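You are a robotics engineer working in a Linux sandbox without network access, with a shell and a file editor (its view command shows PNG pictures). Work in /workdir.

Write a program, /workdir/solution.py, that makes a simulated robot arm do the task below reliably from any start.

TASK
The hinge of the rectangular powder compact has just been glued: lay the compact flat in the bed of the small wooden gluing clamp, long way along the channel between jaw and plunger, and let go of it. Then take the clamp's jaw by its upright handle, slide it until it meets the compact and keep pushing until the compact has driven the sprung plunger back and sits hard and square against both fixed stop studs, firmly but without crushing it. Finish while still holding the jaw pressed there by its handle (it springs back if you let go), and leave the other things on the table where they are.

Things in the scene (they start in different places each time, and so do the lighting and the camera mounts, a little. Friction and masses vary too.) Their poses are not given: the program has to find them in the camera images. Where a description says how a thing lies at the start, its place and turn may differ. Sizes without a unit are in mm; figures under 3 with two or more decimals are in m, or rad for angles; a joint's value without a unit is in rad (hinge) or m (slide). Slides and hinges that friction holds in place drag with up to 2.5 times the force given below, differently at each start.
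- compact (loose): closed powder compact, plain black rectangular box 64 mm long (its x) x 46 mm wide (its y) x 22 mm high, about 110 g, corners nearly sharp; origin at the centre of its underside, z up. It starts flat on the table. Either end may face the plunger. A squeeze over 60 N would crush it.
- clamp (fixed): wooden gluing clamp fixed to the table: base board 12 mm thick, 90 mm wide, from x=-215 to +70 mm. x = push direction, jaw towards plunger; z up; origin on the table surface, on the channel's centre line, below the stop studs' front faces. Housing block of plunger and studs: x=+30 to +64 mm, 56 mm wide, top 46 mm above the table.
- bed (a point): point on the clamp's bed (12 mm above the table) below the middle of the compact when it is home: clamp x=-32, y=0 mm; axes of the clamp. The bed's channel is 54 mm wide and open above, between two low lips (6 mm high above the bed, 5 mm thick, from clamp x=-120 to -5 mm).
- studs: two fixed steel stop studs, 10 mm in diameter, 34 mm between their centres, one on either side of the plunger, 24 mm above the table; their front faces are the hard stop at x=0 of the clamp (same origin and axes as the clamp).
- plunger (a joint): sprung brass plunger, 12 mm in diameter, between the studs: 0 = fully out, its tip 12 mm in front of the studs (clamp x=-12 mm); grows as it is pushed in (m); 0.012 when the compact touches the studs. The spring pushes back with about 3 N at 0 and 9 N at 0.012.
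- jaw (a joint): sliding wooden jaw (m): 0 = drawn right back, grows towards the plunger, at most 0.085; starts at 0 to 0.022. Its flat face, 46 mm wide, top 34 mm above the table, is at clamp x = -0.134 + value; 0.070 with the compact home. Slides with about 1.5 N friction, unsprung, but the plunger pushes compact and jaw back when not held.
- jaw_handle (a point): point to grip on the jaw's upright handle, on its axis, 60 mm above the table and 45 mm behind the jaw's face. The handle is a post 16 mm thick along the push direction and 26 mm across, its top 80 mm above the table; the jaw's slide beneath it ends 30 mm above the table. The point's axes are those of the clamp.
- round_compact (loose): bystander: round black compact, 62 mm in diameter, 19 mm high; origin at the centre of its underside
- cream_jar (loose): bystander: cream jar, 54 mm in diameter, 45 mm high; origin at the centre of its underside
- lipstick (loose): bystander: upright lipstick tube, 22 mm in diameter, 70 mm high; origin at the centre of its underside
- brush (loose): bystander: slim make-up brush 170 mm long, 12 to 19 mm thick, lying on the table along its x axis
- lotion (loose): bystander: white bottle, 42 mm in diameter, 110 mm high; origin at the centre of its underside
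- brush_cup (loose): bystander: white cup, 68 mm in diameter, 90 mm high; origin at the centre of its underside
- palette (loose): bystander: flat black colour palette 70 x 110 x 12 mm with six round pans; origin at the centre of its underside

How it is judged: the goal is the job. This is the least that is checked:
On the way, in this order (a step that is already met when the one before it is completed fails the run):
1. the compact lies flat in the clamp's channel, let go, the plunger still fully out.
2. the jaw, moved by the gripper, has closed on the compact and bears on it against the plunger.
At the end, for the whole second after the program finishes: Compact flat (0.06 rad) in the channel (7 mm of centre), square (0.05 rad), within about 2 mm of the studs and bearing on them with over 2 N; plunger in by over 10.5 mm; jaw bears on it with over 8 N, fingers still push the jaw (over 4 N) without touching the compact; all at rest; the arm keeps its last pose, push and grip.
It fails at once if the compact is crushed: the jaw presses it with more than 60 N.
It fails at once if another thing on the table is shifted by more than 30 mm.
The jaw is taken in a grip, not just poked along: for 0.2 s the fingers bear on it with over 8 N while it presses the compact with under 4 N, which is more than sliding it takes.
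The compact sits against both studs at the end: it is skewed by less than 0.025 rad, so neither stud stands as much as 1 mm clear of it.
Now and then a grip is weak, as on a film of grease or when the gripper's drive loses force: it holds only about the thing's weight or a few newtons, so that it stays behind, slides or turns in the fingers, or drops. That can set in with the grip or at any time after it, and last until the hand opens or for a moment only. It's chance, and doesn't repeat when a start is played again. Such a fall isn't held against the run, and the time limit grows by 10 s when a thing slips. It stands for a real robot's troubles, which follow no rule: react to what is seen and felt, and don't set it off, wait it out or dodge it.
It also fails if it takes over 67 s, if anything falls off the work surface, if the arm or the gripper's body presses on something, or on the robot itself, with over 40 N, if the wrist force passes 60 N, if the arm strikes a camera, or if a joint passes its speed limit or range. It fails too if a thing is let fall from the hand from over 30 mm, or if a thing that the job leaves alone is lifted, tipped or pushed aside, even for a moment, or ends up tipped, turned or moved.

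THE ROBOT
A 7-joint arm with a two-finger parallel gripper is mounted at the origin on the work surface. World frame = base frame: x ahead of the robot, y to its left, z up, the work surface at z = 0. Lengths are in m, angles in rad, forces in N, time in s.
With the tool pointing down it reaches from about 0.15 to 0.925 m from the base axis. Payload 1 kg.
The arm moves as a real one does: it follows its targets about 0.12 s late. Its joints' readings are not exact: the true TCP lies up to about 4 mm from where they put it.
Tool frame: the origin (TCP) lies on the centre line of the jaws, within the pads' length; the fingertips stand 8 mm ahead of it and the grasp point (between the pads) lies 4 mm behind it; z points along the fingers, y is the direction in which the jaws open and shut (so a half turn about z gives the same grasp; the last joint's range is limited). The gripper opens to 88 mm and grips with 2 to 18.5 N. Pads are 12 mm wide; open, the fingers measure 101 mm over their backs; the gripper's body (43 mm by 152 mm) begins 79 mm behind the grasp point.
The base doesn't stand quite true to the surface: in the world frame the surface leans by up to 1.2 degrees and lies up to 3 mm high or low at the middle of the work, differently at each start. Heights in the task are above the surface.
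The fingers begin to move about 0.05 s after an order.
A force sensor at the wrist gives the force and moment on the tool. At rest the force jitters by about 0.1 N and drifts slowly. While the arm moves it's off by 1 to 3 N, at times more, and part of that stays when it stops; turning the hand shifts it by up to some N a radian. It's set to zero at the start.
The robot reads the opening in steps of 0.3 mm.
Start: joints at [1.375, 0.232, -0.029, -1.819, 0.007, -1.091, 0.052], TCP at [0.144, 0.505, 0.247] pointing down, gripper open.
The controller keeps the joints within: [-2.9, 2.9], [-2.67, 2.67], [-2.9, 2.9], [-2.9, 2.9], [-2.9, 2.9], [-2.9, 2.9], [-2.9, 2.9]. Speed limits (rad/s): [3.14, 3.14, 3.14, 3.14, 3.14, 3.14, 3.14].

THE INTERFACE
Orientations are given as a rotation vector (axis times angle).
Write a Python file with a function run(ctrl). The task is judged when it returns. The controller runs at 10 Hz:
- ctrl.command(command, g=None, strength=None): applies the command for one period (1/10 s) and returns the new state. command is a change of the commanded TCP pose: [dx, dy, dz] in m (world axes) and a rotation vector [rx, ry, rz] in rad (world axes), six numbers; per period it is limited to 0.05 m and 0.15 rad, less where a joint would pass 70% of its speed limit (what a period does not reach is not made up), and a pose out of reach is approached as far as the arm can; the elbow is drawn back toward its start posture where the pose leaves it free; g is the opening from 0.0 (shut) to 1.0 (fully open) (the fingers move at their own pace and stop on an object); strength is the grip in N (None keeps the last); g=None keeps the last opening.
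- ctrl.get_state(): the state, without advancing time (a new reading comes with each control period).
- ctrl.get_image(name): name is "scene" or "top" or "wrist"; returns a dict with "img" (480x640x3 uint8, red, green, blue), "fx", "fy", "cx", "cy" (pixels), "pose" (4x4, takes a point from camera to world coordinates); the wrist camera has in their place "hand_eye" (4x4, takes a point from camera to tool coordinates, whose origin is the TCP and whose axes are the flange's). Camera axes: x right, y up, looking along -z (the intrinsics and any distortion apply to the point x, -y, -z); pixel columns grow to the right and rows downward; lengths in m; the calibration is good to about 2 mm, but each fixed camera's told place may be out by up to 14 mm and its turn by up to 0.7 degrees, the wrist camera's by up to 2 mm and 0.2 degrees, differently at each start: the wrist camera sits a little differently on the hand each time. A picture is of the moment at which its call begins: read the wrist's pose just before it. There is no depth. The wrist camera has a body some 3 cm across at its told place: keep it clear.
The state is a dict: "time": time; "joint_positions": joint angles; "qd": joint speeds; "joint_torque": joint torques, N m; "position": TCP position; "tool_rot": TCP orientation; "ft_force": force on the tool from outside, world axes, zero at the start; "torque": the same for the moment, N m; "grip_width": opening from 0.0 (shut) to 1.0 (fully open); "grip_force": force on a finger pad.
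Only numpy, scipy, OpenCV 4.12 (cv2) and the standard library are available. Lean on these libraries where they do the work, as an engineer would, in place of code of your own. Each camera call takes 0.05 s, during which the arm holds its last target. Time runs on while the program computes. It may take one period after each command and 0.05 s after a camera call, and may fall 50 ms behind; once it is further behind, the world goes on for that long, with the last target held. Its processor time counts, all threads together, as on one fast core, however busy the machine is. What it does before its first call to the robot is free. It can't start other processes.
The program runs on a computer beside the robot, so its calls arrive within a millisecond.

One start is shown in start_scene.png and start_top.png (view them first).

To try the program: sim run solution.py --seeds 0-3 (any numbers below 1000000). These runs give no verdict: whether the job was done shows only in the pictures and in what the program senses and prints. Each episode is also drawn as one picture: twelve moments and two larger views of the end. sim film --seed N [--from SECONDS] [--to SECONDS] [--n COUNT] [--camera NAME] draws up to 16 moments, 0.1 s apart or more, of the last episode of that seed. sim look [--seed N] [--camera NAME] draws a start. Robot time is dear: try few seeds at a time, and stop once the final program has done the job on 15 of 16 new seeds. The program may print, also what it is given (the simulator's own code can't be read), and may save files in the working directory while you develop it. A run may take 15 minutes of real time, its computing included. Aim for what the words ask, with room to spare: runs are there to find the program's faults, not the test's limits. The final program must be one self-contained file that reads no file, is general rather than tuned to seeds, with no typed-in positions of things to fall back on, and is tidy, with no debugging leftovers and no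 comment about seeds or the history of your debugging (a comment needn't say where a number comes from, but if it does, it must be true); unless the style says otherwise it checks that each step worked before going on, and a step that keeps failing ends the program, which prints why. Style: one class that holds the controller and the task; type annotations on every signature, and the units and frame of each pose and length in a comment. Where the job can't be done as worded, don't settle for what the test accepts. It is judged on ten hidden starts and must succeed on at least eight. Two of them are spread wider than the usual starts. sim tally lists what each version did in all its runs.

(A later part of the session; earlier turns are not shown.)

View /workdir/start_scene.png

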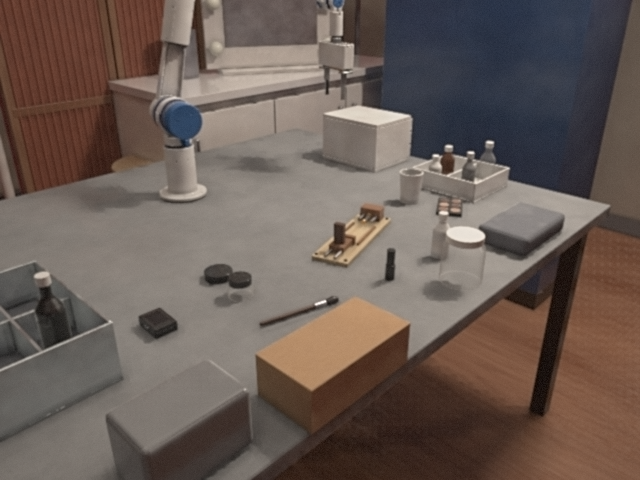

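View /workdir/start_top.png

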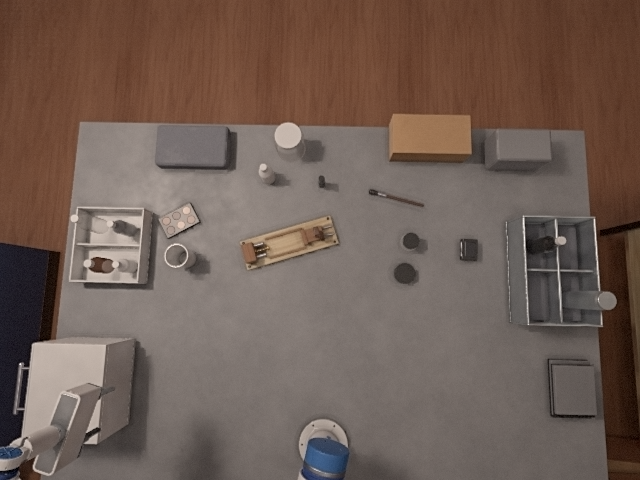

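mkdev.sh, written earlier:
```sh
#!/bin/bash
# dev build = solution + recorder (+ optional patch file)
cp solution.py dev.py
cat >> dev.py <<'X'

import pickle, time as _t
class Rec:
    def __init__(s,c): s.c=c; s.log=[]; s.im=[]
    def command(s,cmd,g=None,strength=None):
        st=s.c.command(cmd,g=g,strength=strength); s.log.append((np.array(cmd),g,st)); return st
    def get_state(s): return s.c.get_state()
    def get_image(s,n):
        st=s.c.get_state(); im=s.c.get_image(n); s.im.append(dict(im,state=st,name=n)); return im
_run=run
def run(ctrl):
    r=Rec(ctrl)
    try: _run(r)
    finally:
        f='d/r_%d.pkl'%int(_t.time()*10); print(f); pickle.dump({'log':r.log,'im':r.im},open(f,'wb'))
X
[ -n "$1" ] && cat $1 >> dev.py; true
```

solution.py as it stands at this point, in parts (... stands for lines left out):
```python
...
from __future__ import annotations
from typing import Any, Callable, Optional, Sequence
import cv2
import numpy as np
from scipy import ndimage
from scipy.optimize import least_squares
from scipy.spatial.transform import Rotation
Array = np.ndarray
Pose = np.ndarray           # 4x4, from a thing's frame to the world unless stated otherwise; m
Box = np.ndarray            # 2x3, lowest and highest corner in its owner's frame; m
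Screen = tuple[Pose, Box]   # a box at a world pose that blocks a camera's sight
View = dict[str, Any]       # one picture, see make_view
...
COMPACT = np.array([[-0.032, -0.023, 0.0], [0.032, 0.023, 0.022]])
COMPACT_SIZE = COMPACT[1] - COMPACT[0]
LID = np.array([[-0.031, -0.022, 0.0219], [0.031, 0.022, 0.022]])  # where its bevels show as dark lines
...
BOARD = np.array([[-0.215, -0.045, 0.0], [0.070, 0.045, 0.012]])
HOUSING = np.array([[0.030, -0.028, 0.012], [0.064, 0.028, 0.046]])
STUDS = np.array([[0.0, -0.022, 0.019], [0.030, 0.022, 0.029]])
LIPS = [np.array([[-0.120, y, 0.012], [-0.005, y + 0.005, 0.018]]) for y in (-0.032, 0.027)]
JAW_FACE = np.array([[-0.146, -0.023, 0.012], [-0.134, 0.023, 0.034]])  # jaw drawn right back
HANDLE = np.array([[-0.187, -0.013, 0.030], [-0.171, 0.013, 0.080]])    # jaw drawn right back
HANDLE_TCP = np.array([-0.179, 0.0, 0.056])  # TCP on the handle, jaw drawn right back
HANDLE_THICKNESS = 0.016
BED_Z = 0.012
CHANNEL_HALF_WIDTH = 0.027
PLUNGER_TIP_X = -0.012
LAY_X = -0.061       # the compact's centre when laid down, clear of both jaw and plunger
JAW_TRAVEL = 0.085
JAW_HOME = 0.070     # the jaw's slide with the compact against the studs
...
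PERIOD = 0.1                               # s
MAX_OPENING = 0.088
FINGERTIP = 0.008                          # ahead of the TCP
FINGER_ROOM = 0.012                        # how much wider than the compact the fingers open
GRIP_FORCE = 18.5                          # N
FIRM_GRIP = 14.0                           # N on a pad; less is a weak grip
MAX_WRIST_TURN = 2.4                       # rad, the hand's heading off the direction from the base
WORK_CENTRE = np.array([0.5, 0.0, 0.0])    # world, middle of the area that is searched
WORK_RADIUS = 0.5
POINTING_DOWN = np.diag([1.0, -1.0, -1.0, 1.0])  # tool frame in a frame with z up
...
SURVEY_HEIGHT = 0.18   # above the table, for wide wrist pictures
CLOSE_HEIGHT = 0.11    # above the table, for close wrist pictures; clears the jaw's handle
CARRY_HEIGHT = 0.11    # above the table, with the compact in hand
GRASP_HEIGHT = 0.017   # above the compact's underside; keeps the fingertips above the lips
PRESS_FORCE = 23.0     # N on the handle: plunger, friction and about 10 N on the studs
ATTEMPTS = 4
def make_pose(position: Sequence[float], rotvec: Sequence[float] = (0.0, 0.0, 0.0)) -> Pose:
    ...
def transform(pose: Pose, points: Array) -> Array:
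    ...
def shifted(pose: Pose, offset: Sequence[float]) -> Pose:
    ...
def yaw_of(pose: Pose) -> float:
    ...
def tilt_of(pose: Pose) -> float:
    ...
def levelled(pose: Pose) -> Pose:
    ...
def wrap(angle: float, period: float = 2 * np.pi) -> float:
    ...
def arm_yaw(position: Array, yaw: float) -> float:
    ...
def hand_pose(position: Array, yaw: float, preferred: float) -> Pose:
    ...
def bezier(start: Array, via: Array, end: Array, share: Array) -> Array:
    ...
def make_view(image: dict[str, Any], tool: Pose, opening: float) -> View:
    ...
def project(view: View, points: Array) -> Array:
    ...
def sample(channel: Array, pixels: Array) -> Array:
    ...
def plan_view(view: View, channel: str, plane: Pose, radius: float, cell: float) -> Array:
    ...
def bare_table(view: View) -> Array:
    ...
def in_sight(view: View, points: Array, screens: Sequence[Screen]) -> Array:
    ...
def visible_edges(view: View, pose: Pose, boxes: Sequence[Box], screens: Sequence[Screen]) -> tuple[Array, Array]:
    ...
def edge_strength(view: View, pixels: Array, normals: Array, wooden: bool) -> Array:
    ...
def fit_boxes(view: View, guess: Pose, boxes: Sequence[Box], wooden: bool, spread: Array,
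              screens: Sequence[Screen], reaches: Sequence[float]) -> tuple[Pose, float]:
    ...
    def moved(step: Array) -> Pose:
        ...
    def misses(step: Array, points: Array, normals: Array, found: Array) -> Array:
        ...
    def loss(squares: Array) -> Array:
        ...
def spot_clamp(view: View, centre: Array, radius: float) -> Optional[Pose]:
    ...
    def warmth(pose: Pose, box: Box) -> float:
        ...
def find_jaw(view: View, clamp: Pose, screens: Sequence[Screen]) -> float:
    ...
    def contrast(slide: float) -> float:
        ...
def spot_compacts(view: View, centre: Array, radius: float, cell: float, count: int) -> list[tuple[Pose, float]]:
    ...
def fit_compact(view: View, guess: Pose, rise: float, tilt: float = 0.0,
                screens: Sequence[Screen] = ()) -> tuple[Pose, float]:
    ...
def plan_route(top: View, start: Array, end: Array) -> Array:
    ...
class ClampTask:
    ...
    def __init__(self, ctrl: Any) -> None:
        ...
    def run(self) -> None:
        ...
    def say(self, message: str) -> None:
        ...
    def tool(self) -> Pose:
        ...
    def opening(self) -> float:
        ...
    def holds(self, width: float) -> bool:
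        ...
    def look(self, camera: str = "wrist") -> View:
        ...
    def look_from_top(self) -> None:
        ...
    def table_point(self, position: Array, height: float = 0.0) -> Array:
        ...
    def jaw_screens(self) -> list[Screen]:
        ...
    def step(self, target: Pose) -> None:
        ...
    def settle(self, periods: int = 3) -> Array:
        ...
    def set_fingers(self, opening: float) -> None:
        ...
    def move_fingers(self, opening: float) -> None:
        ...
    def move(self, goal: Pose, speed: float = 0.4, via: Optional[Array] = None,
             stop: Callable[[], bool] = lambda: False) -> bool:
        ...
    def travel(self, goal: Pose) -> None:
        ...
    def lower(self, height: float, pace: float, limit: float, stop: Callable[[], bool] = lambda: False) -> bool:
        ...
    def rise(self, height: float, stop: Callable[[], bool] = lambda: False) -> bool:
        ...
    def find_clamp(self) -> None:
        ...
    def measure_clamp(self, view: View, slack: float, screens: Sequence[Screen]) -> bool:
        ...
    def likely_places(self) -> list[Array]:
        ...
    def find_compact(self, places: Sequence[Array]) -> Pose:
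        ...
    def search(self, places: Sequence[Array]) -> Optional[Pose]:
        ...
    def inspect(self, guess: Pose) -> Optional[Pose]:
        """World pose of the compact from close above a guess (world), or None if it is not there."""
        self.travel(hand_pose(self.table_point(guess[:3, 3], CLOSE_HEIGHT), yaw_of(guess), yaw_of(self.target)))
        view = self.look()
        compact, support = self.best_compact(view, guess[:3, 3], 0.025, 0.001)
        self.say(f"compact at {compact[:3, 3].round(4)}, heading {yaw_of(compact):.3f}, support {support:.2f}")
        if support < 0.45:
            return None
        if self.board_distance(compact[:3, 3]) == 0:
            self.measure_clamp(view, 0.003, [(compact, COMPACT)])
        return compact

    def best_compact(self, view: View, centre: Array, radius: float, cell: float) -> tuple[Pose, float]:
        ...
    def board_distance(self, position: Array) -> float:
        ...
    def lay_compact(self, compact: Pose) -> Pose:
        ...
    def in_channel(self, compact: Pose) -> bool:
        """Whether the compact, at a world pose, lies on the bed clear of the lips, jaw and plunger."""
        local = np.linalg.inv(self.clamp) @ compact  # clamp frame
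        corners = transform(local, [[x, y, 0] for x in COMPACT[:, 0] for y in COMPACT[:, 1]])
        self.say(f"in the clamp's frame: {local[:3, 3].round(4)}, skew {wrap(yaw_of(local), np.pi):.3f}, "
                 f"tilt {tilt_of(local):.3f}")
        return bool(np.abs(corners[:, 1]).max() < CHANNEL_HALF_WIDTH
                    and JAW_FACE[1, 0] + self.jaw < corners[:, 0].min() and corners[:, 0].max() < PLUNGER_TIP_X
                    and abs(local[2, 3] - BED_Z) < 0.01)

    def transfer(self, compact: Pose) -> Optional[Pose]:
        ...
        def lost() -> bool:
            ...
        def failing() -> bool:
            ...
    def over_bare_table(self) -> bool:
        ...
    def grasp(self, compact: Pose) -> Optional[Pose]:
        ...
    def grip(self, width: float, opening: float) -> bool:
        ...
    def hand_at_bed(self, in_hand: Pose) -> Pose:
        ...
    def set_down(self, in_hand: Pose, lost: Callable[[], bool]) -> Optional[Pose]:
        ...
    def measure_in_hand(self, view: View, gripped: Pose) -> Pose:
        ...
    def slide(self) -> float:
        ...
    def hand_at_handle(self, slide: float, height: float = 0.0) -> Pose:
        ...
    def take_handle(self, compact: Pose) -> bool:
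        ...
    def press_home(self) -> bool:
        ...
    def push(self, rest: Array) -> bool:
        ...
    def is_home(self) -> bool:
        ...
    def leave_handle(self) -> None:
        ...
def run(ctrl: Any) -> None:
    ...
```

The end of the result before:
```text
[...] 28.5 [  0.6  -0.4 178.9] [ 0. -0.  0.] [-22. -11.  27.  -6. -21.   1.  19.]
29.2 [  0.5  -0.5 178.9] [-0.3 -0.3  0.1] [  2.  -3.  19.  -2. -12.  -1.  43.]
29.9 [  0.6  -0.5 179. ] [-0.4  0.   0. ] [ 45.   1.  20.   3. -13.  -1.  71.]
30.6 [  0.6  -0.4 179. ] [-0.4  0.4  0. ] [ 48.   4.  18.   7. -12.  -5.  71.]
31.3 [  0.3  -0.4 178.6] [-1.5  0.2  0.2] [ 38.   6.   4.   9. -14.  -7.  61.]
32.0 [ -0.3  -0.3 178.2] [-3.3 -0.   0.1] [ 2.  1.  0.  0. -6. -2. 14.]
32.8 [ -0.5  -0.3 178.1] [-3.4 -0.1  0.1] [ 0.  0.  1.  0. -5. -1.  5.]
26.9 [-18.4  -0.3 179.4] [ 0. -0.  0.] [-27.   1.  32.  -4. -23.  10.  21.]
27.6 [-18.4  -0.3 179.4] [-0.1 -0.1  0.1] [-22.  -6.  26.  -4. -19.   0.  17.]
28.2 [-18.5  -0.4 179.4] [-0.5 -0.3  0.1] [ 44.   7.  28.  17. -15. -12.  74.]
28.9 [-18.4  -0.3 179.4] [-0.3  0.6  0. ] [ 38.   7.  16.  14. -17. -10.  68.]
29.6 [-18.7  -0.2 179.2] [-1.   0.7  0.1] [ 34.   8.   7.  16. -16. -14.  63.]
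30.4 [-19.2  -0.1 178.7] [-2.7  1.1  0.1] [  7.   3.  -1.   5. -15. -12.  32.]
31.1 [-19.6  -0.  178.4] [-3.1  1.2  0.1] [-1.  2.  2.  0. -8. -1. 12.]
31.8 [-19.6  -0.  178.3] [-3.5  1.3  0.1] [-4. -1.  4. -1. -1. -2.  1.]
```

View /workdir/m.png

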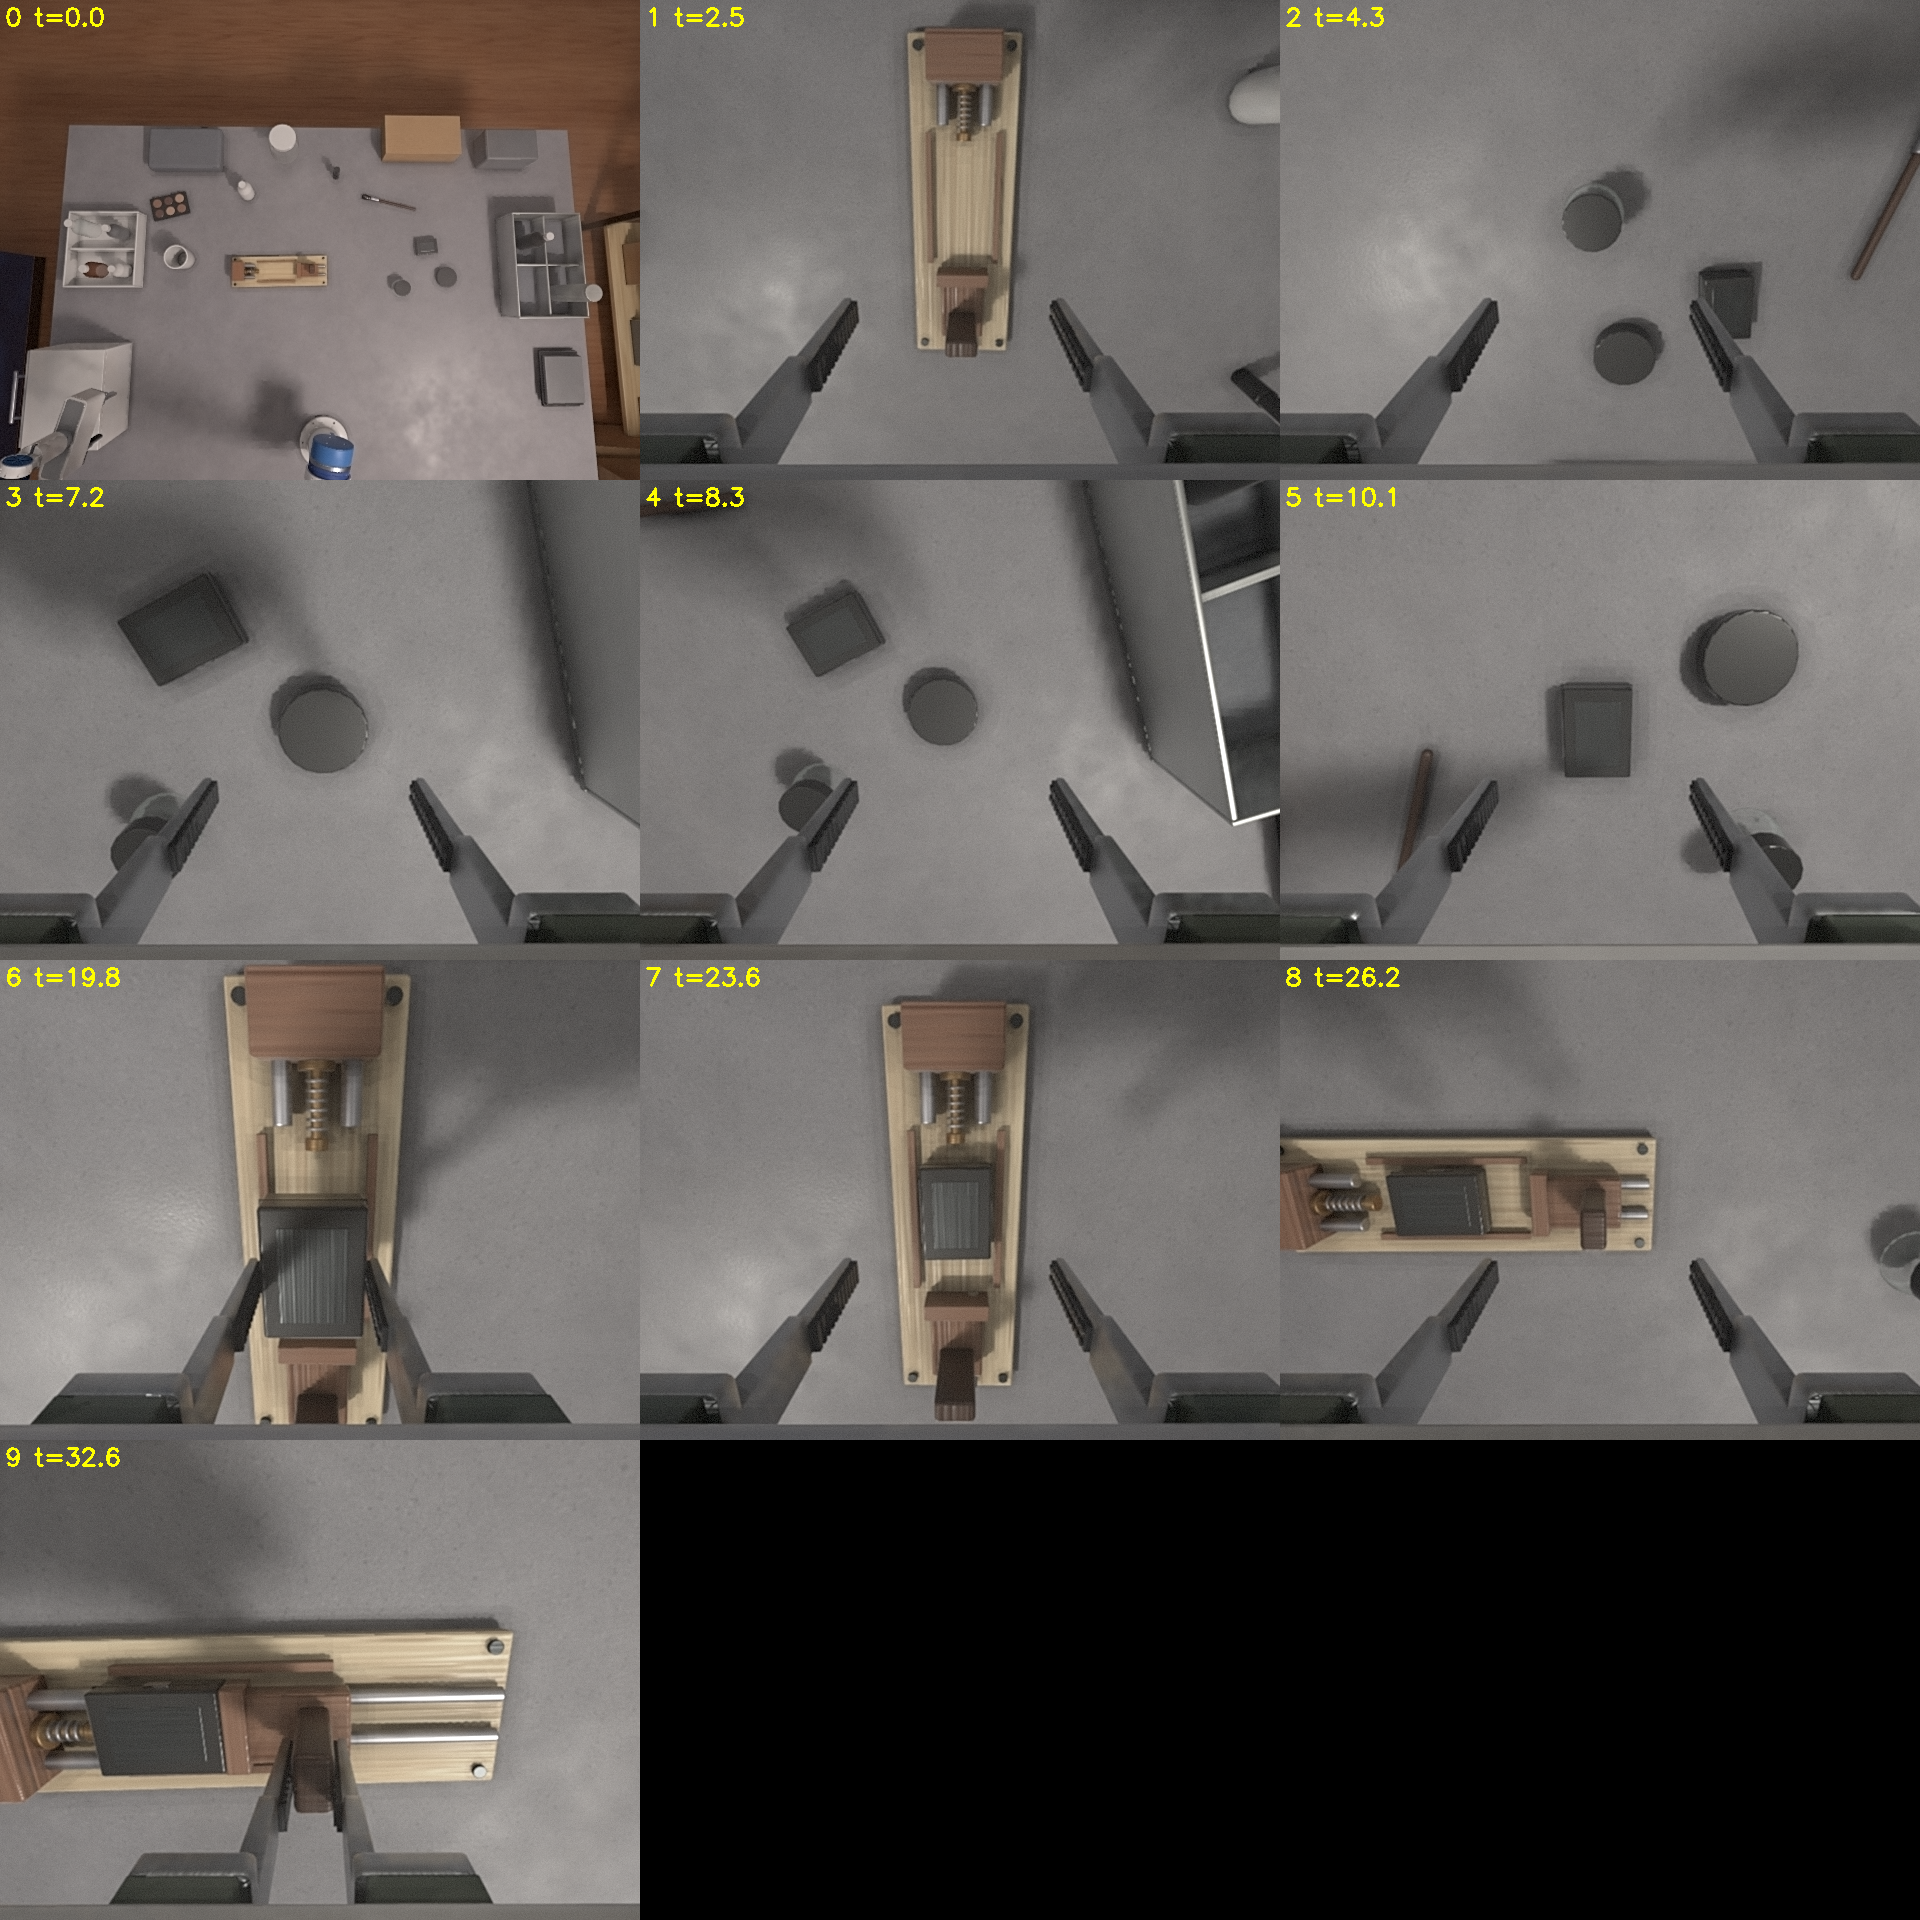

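```bash
cd /workdir; python3 - <<'E'
s=open('solution.py').read()
def rep(a,b):
    global s
    assert a in s,a
    s=s.replace(a,b)
rep('''        if support < 0.45:
            return None
        if self.board_distance(compact[:3, 3]) == 0:
''','''        on_board = self.board_distance(compact[:3, 3]) == 0
        if support < (0.3 if on_board else 0.5):  # on the wood there is nothing to mistake it for
            return None
        if on_board:
''')
rep("< CHANNEL_HALF_WIDTH\n","< CHANNEL_HALF_WIDTH + 0.001\n")
open('solution.py','w').write(s)
E
cat > fault.py <<'E'

MODE,ARG=@@
_cmd=Rec.command
def _faulty(s,cmd,g=None,strength=None):
    d=s.__dict__; st=s.c.get_state(); w=st['grip_width']*88; T=d.get('task')
    if g is not None: d['g']=g
    held=40<w<50 and st['grip_force']>15
    if not d.get('done') and T is not None:
        dist=np.linalg.norm(st['position'][:2]-transform(T.clamp,[LAY_X,0,0])[:2])
        if MODE in('drop','weak') and held and st['position'][2]>0.1 and dist<ARG:
            d['done']=1; print('FAULT',MODE,st['time'],st['position'].round(3))
            if MODE=='drop': g=0.62; d['close']=2
            else: strength=4
        if MODE=='handle' and 14<w<18 and st['grip_force']>15 and T.slide()>ARG:
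            d['done']=1; strength=2; print('FAULT',MODE,st['time'])
    elif d.get('close'):
        d['close']-=1
        if not d['close'] and g is None: g=0.0
    return _cmd(s,cmd,g,strength)
Rec.command=_faulty
_init=ClampTask.__init__
def _i(self,ctrl): _init(self,ctrl); ctrl.task=self
ClampTask.__init__=_i
_r2=_run
def _run(c):
    _r2(c)
    print('after',[np.round(np.linalg.norm(c.command(np.zeros(6))['ft_force']),1).item() for _ in range(15)])
E
cat > fr.sh <<'E'
#!/bin/bash
# fr.sh name mode arg seed
sed "s/@@/'$2',$3/" fault.py > /tmp/p_$1.py; ./mkdev.sh; cat dev.py /tmp/p_$1.py > f_$1.py
E
chmod +x fr.sh; ./fr.sh a drop 0.2; ./fr.sh b drop 0.045; ./fr.sh c weak 0.25; ./fr.sh d handle 0.066
sim run f_a.py --seeds 1; sim run f_b.py --seeds 2; sim run f_c.py --seeds 3; sim run f_d.py --seeds 4
```

```text
seed 1: ran (38.92 s, 0.62 s of it while the program computed)
  peaks (forces smoothed over 0.04 s; joint_speed as a share of its limit): {'wrist_N': 23.75, 'joint_speed': 0.38}
  printed:
    [  2.6 s] clamp at [ 0.6283  0.2807 -0.0014], heading 1.919, jaw 0.005
    [  6.0 s] compact at [ 4.616e-01 -1.389e-01  4.000e-04], heading 1.118, support 1.00
    [  9.5 s] table 2.2 mm above the seen one
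    FAULT drop 12.4 [0.528 0.073 0.11 ]
    [ 12.8 s] the compact has slipped out of the fingers
    [ 15.3 s] compact at [ 0.548   0.1146 -0.0015], heading 1.774, support 0.97
    [ 18.9 s] table 2.4 mm above the seen one
    [ 22.2 s] in hand: [ 0.0005  0.0016 -0.0012] [ 0.     0.    -0.008], support [0.5, 0.92, 0.3, 0.65, 0.38, 0.38]
    [ 24.3 s] touched at -0.1 mm
    [ 26.0 s] compact at [0.6502 0.2229 0.0102], heading 1.933, support 0.70
    [ 26.0 s] in the clamp's frame: [-0.0612 -0.0006  0.0119], skew 0.014, tilt 0.012
    [ 26.0 s] the compact lies in the channel
    [ 28.6 s] jaw 0.008
    [ 36.0 s] pushing with 22.4 N at slide 0.0684
    [ 36.0 s] off home by [ 0.0013 -0.001   0.    ], skew -0.005, support 0.91
    [ 36.1 s] the compact is held against the studs
    after [22.4, 22.8, 23.0, 23.0, 23.1, 23.5, 23.6, 23.5, 23.6, 23.4, 23.6, 23.4, 23.5, 23.5, 23.5]
    d/r_17992179837.pkl
seed 1 drawn, picture: /workdir/pics/film_16_1.png
1 run
seed 2: ran (38.43 s, 1.12 s of it while the program computed)
  peaks (forces smoothed over 0.04 s; joint_speed as a share of its limit): {'wrist_N': 26.15, 'joint_speed': 0.3}
  printed:
    [  2.4 s] clamp at [0.5173 0.2669 0.0016], heading 1.232, jaw 0.011
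    [  5.3 s] compact at [ 0.5787 -0.202  -0.0028], heading 0.982, support 0.82
    [  9.2 s] table -0.5 mm above the seen one
    FAULT drop 13.6833 [0.453 0.214 0.113]
    [ 14.1 s] the compact has slipped out of the fingers
    [ 16.7 s] compact at [0.5049 0.2109 0.0132], heading 0.659, support 0.80
    [ 22.4 s] in hand: [-0.      0.0004  0.0009] [ 0.     0.    -0.004], support [0.5, 0.88, 0.39, 0.43, 0.27, 0.33]
    [ 24.5 s] touched at -0.0 mm
    [ 26.2 s] compact at [0.4985 0.2103 0.0129], heading 1.258, support 0.80
    [ 26.2 s] in the clamp's frame: [-0.0586 -0.0011  0.0123], skew 0.028, tilt 0.016
    [ 26.2 s] the compact lies in the channel
    [ 28.8 s] jaw 0.014
    [ 35.5 s] pushing with 23.2 N at slide 0.0702
    [ 35.5 s] off home by [ 0.0023 -0.0018 -0.0001], skew -0.004, support 0.98
    [ 35.6 s] the compact is held against the studs
    after [24.2, 24.5, 24.7, 24.8, 25.3, 25.6, 25.8, 25.8, 25.9, 26.1, 26.3, 26.2, 26.3, 26.3, 26.5]
    d/r_17992180219.pkl
seed 2 drawn, picture: /workdir/pics/film_17_2.png
1 run
seed 3: ran (30.42 s, 0.72 s of it while the program computed)
  peaks (forces smoothed over 0.04 s; joint_speed as a share of its limit): {'wrist_N': 23.55, 'joint_speed': 0.36}
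  printed:
    [  3.0 s] clamp at [ 0.559   0.1159 -0.0016], heading 1.627, jaw 0.000
    [  5.8 s] compact at [ 0.5755 -0.2168 -0.0037], heading 1.264, support 0.88
    [  9.6 s] table 0.8 mm above the seen one
    FAULT weak 11.775 [ 0.595 -0.189  0.109]
    [ 14.2 s] in hand: [-0.0009  0.0004 -0.0019] [-0.     0.    -0.001], support [0.5, 0.97, 0.45, 0.49, 0.28, 0.34]
    [ 16.2 s] touched at -1.0 mm
    [ 17.9 s] compact at [0.5617 0.0552 0.0094], heading 1.640, support 0.89
    [ 17.9 s] in the clamp's frame: [-0.0607  0.0003  0.0122], skew 0.014, tilt 0.013
    [ 17.9 s] the compact lies in the channel
    [ 20.5 s] jaw 0.003
    [ 27.5 s] pushing with 21.6 N at slide 0.0696
    [ 27.5 s] off home by [ 0.0016 -0.0015  0.0006], skew -0.009, support 0.86
    [ 27.6 s] the compact is held against the studs
    after [22.8, 23.0, 23.3, 23.7, 24.0, 23.8, 24.0, 23.9, 24.0, 23.9, 24.0, 23.9, 24.2, 23.9, 24.0]
    d/r_17992180498.pkl
seed 3 drawn, picture: /workdir/pics/film_18_3.png
1 run
seed 4: ran (35.3 s, 0.6 s of it while the program computed)
  peaks (forces smoothed over 0.04 s; joint_speed as a share of its limit): {'wrist_N': 22.16, 'joint_speed': 0.33}
  printed:
    [  2.5 s] clamp at [0.5674 0.2512 0.0012], heading 1.226, jaw 0.013
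    [  6.3 s] compact at [ 0.4801 -0.2127  0.0014], heading -0.030, support 0.95
    [  9.8 s] table 3.8 mm above the seen one
    [ 10.7 s] poor grip: 45.9 mm at 13.6 N
    [ 15.9 s] in hand: [0.0012 0.0006 0.001 ] [-0.     0.     0.008], support [0.5, 0.72, 0.4, 0.41, 0.33, 0.33]
    [ 17.8 s] touched at 3.6 mm
    [ 19.4 s] compact at [0.5469 0.1957 0.012 ], heading 1.227, support 0.70
    [ 19.4 s] in the clamp's frame: [-0.0595  0.0005  0.0114], skew 0.002, tilt 0.010
    [ 19.4 s] the compact lies in the channel
    [ 22.1 s] jaw 0.013
    FAULT handle 27.25
    [ 27.4 s] the grip on the handle gave way
    [ 32.4 s] pushing with 22.1 N at slide 0.0698
    [ 32.4 s] off home by [ 0.0019 -0.0022  0.0008], skew -0.007, support 0.93
    [ 32.5 s] the compact is held against the studs
    after [21.4, 21.2, 21.0, 21.2, 21.2, 21.0, 20.9, 20.8, 20.8, 20.9, 20.8, 20.6, 20.6, 20.6, 20.8]
    d/r_17992180793.pkl
seed 4 drawn, picture: /workdir/pics/film_19_4.png
1 run
```

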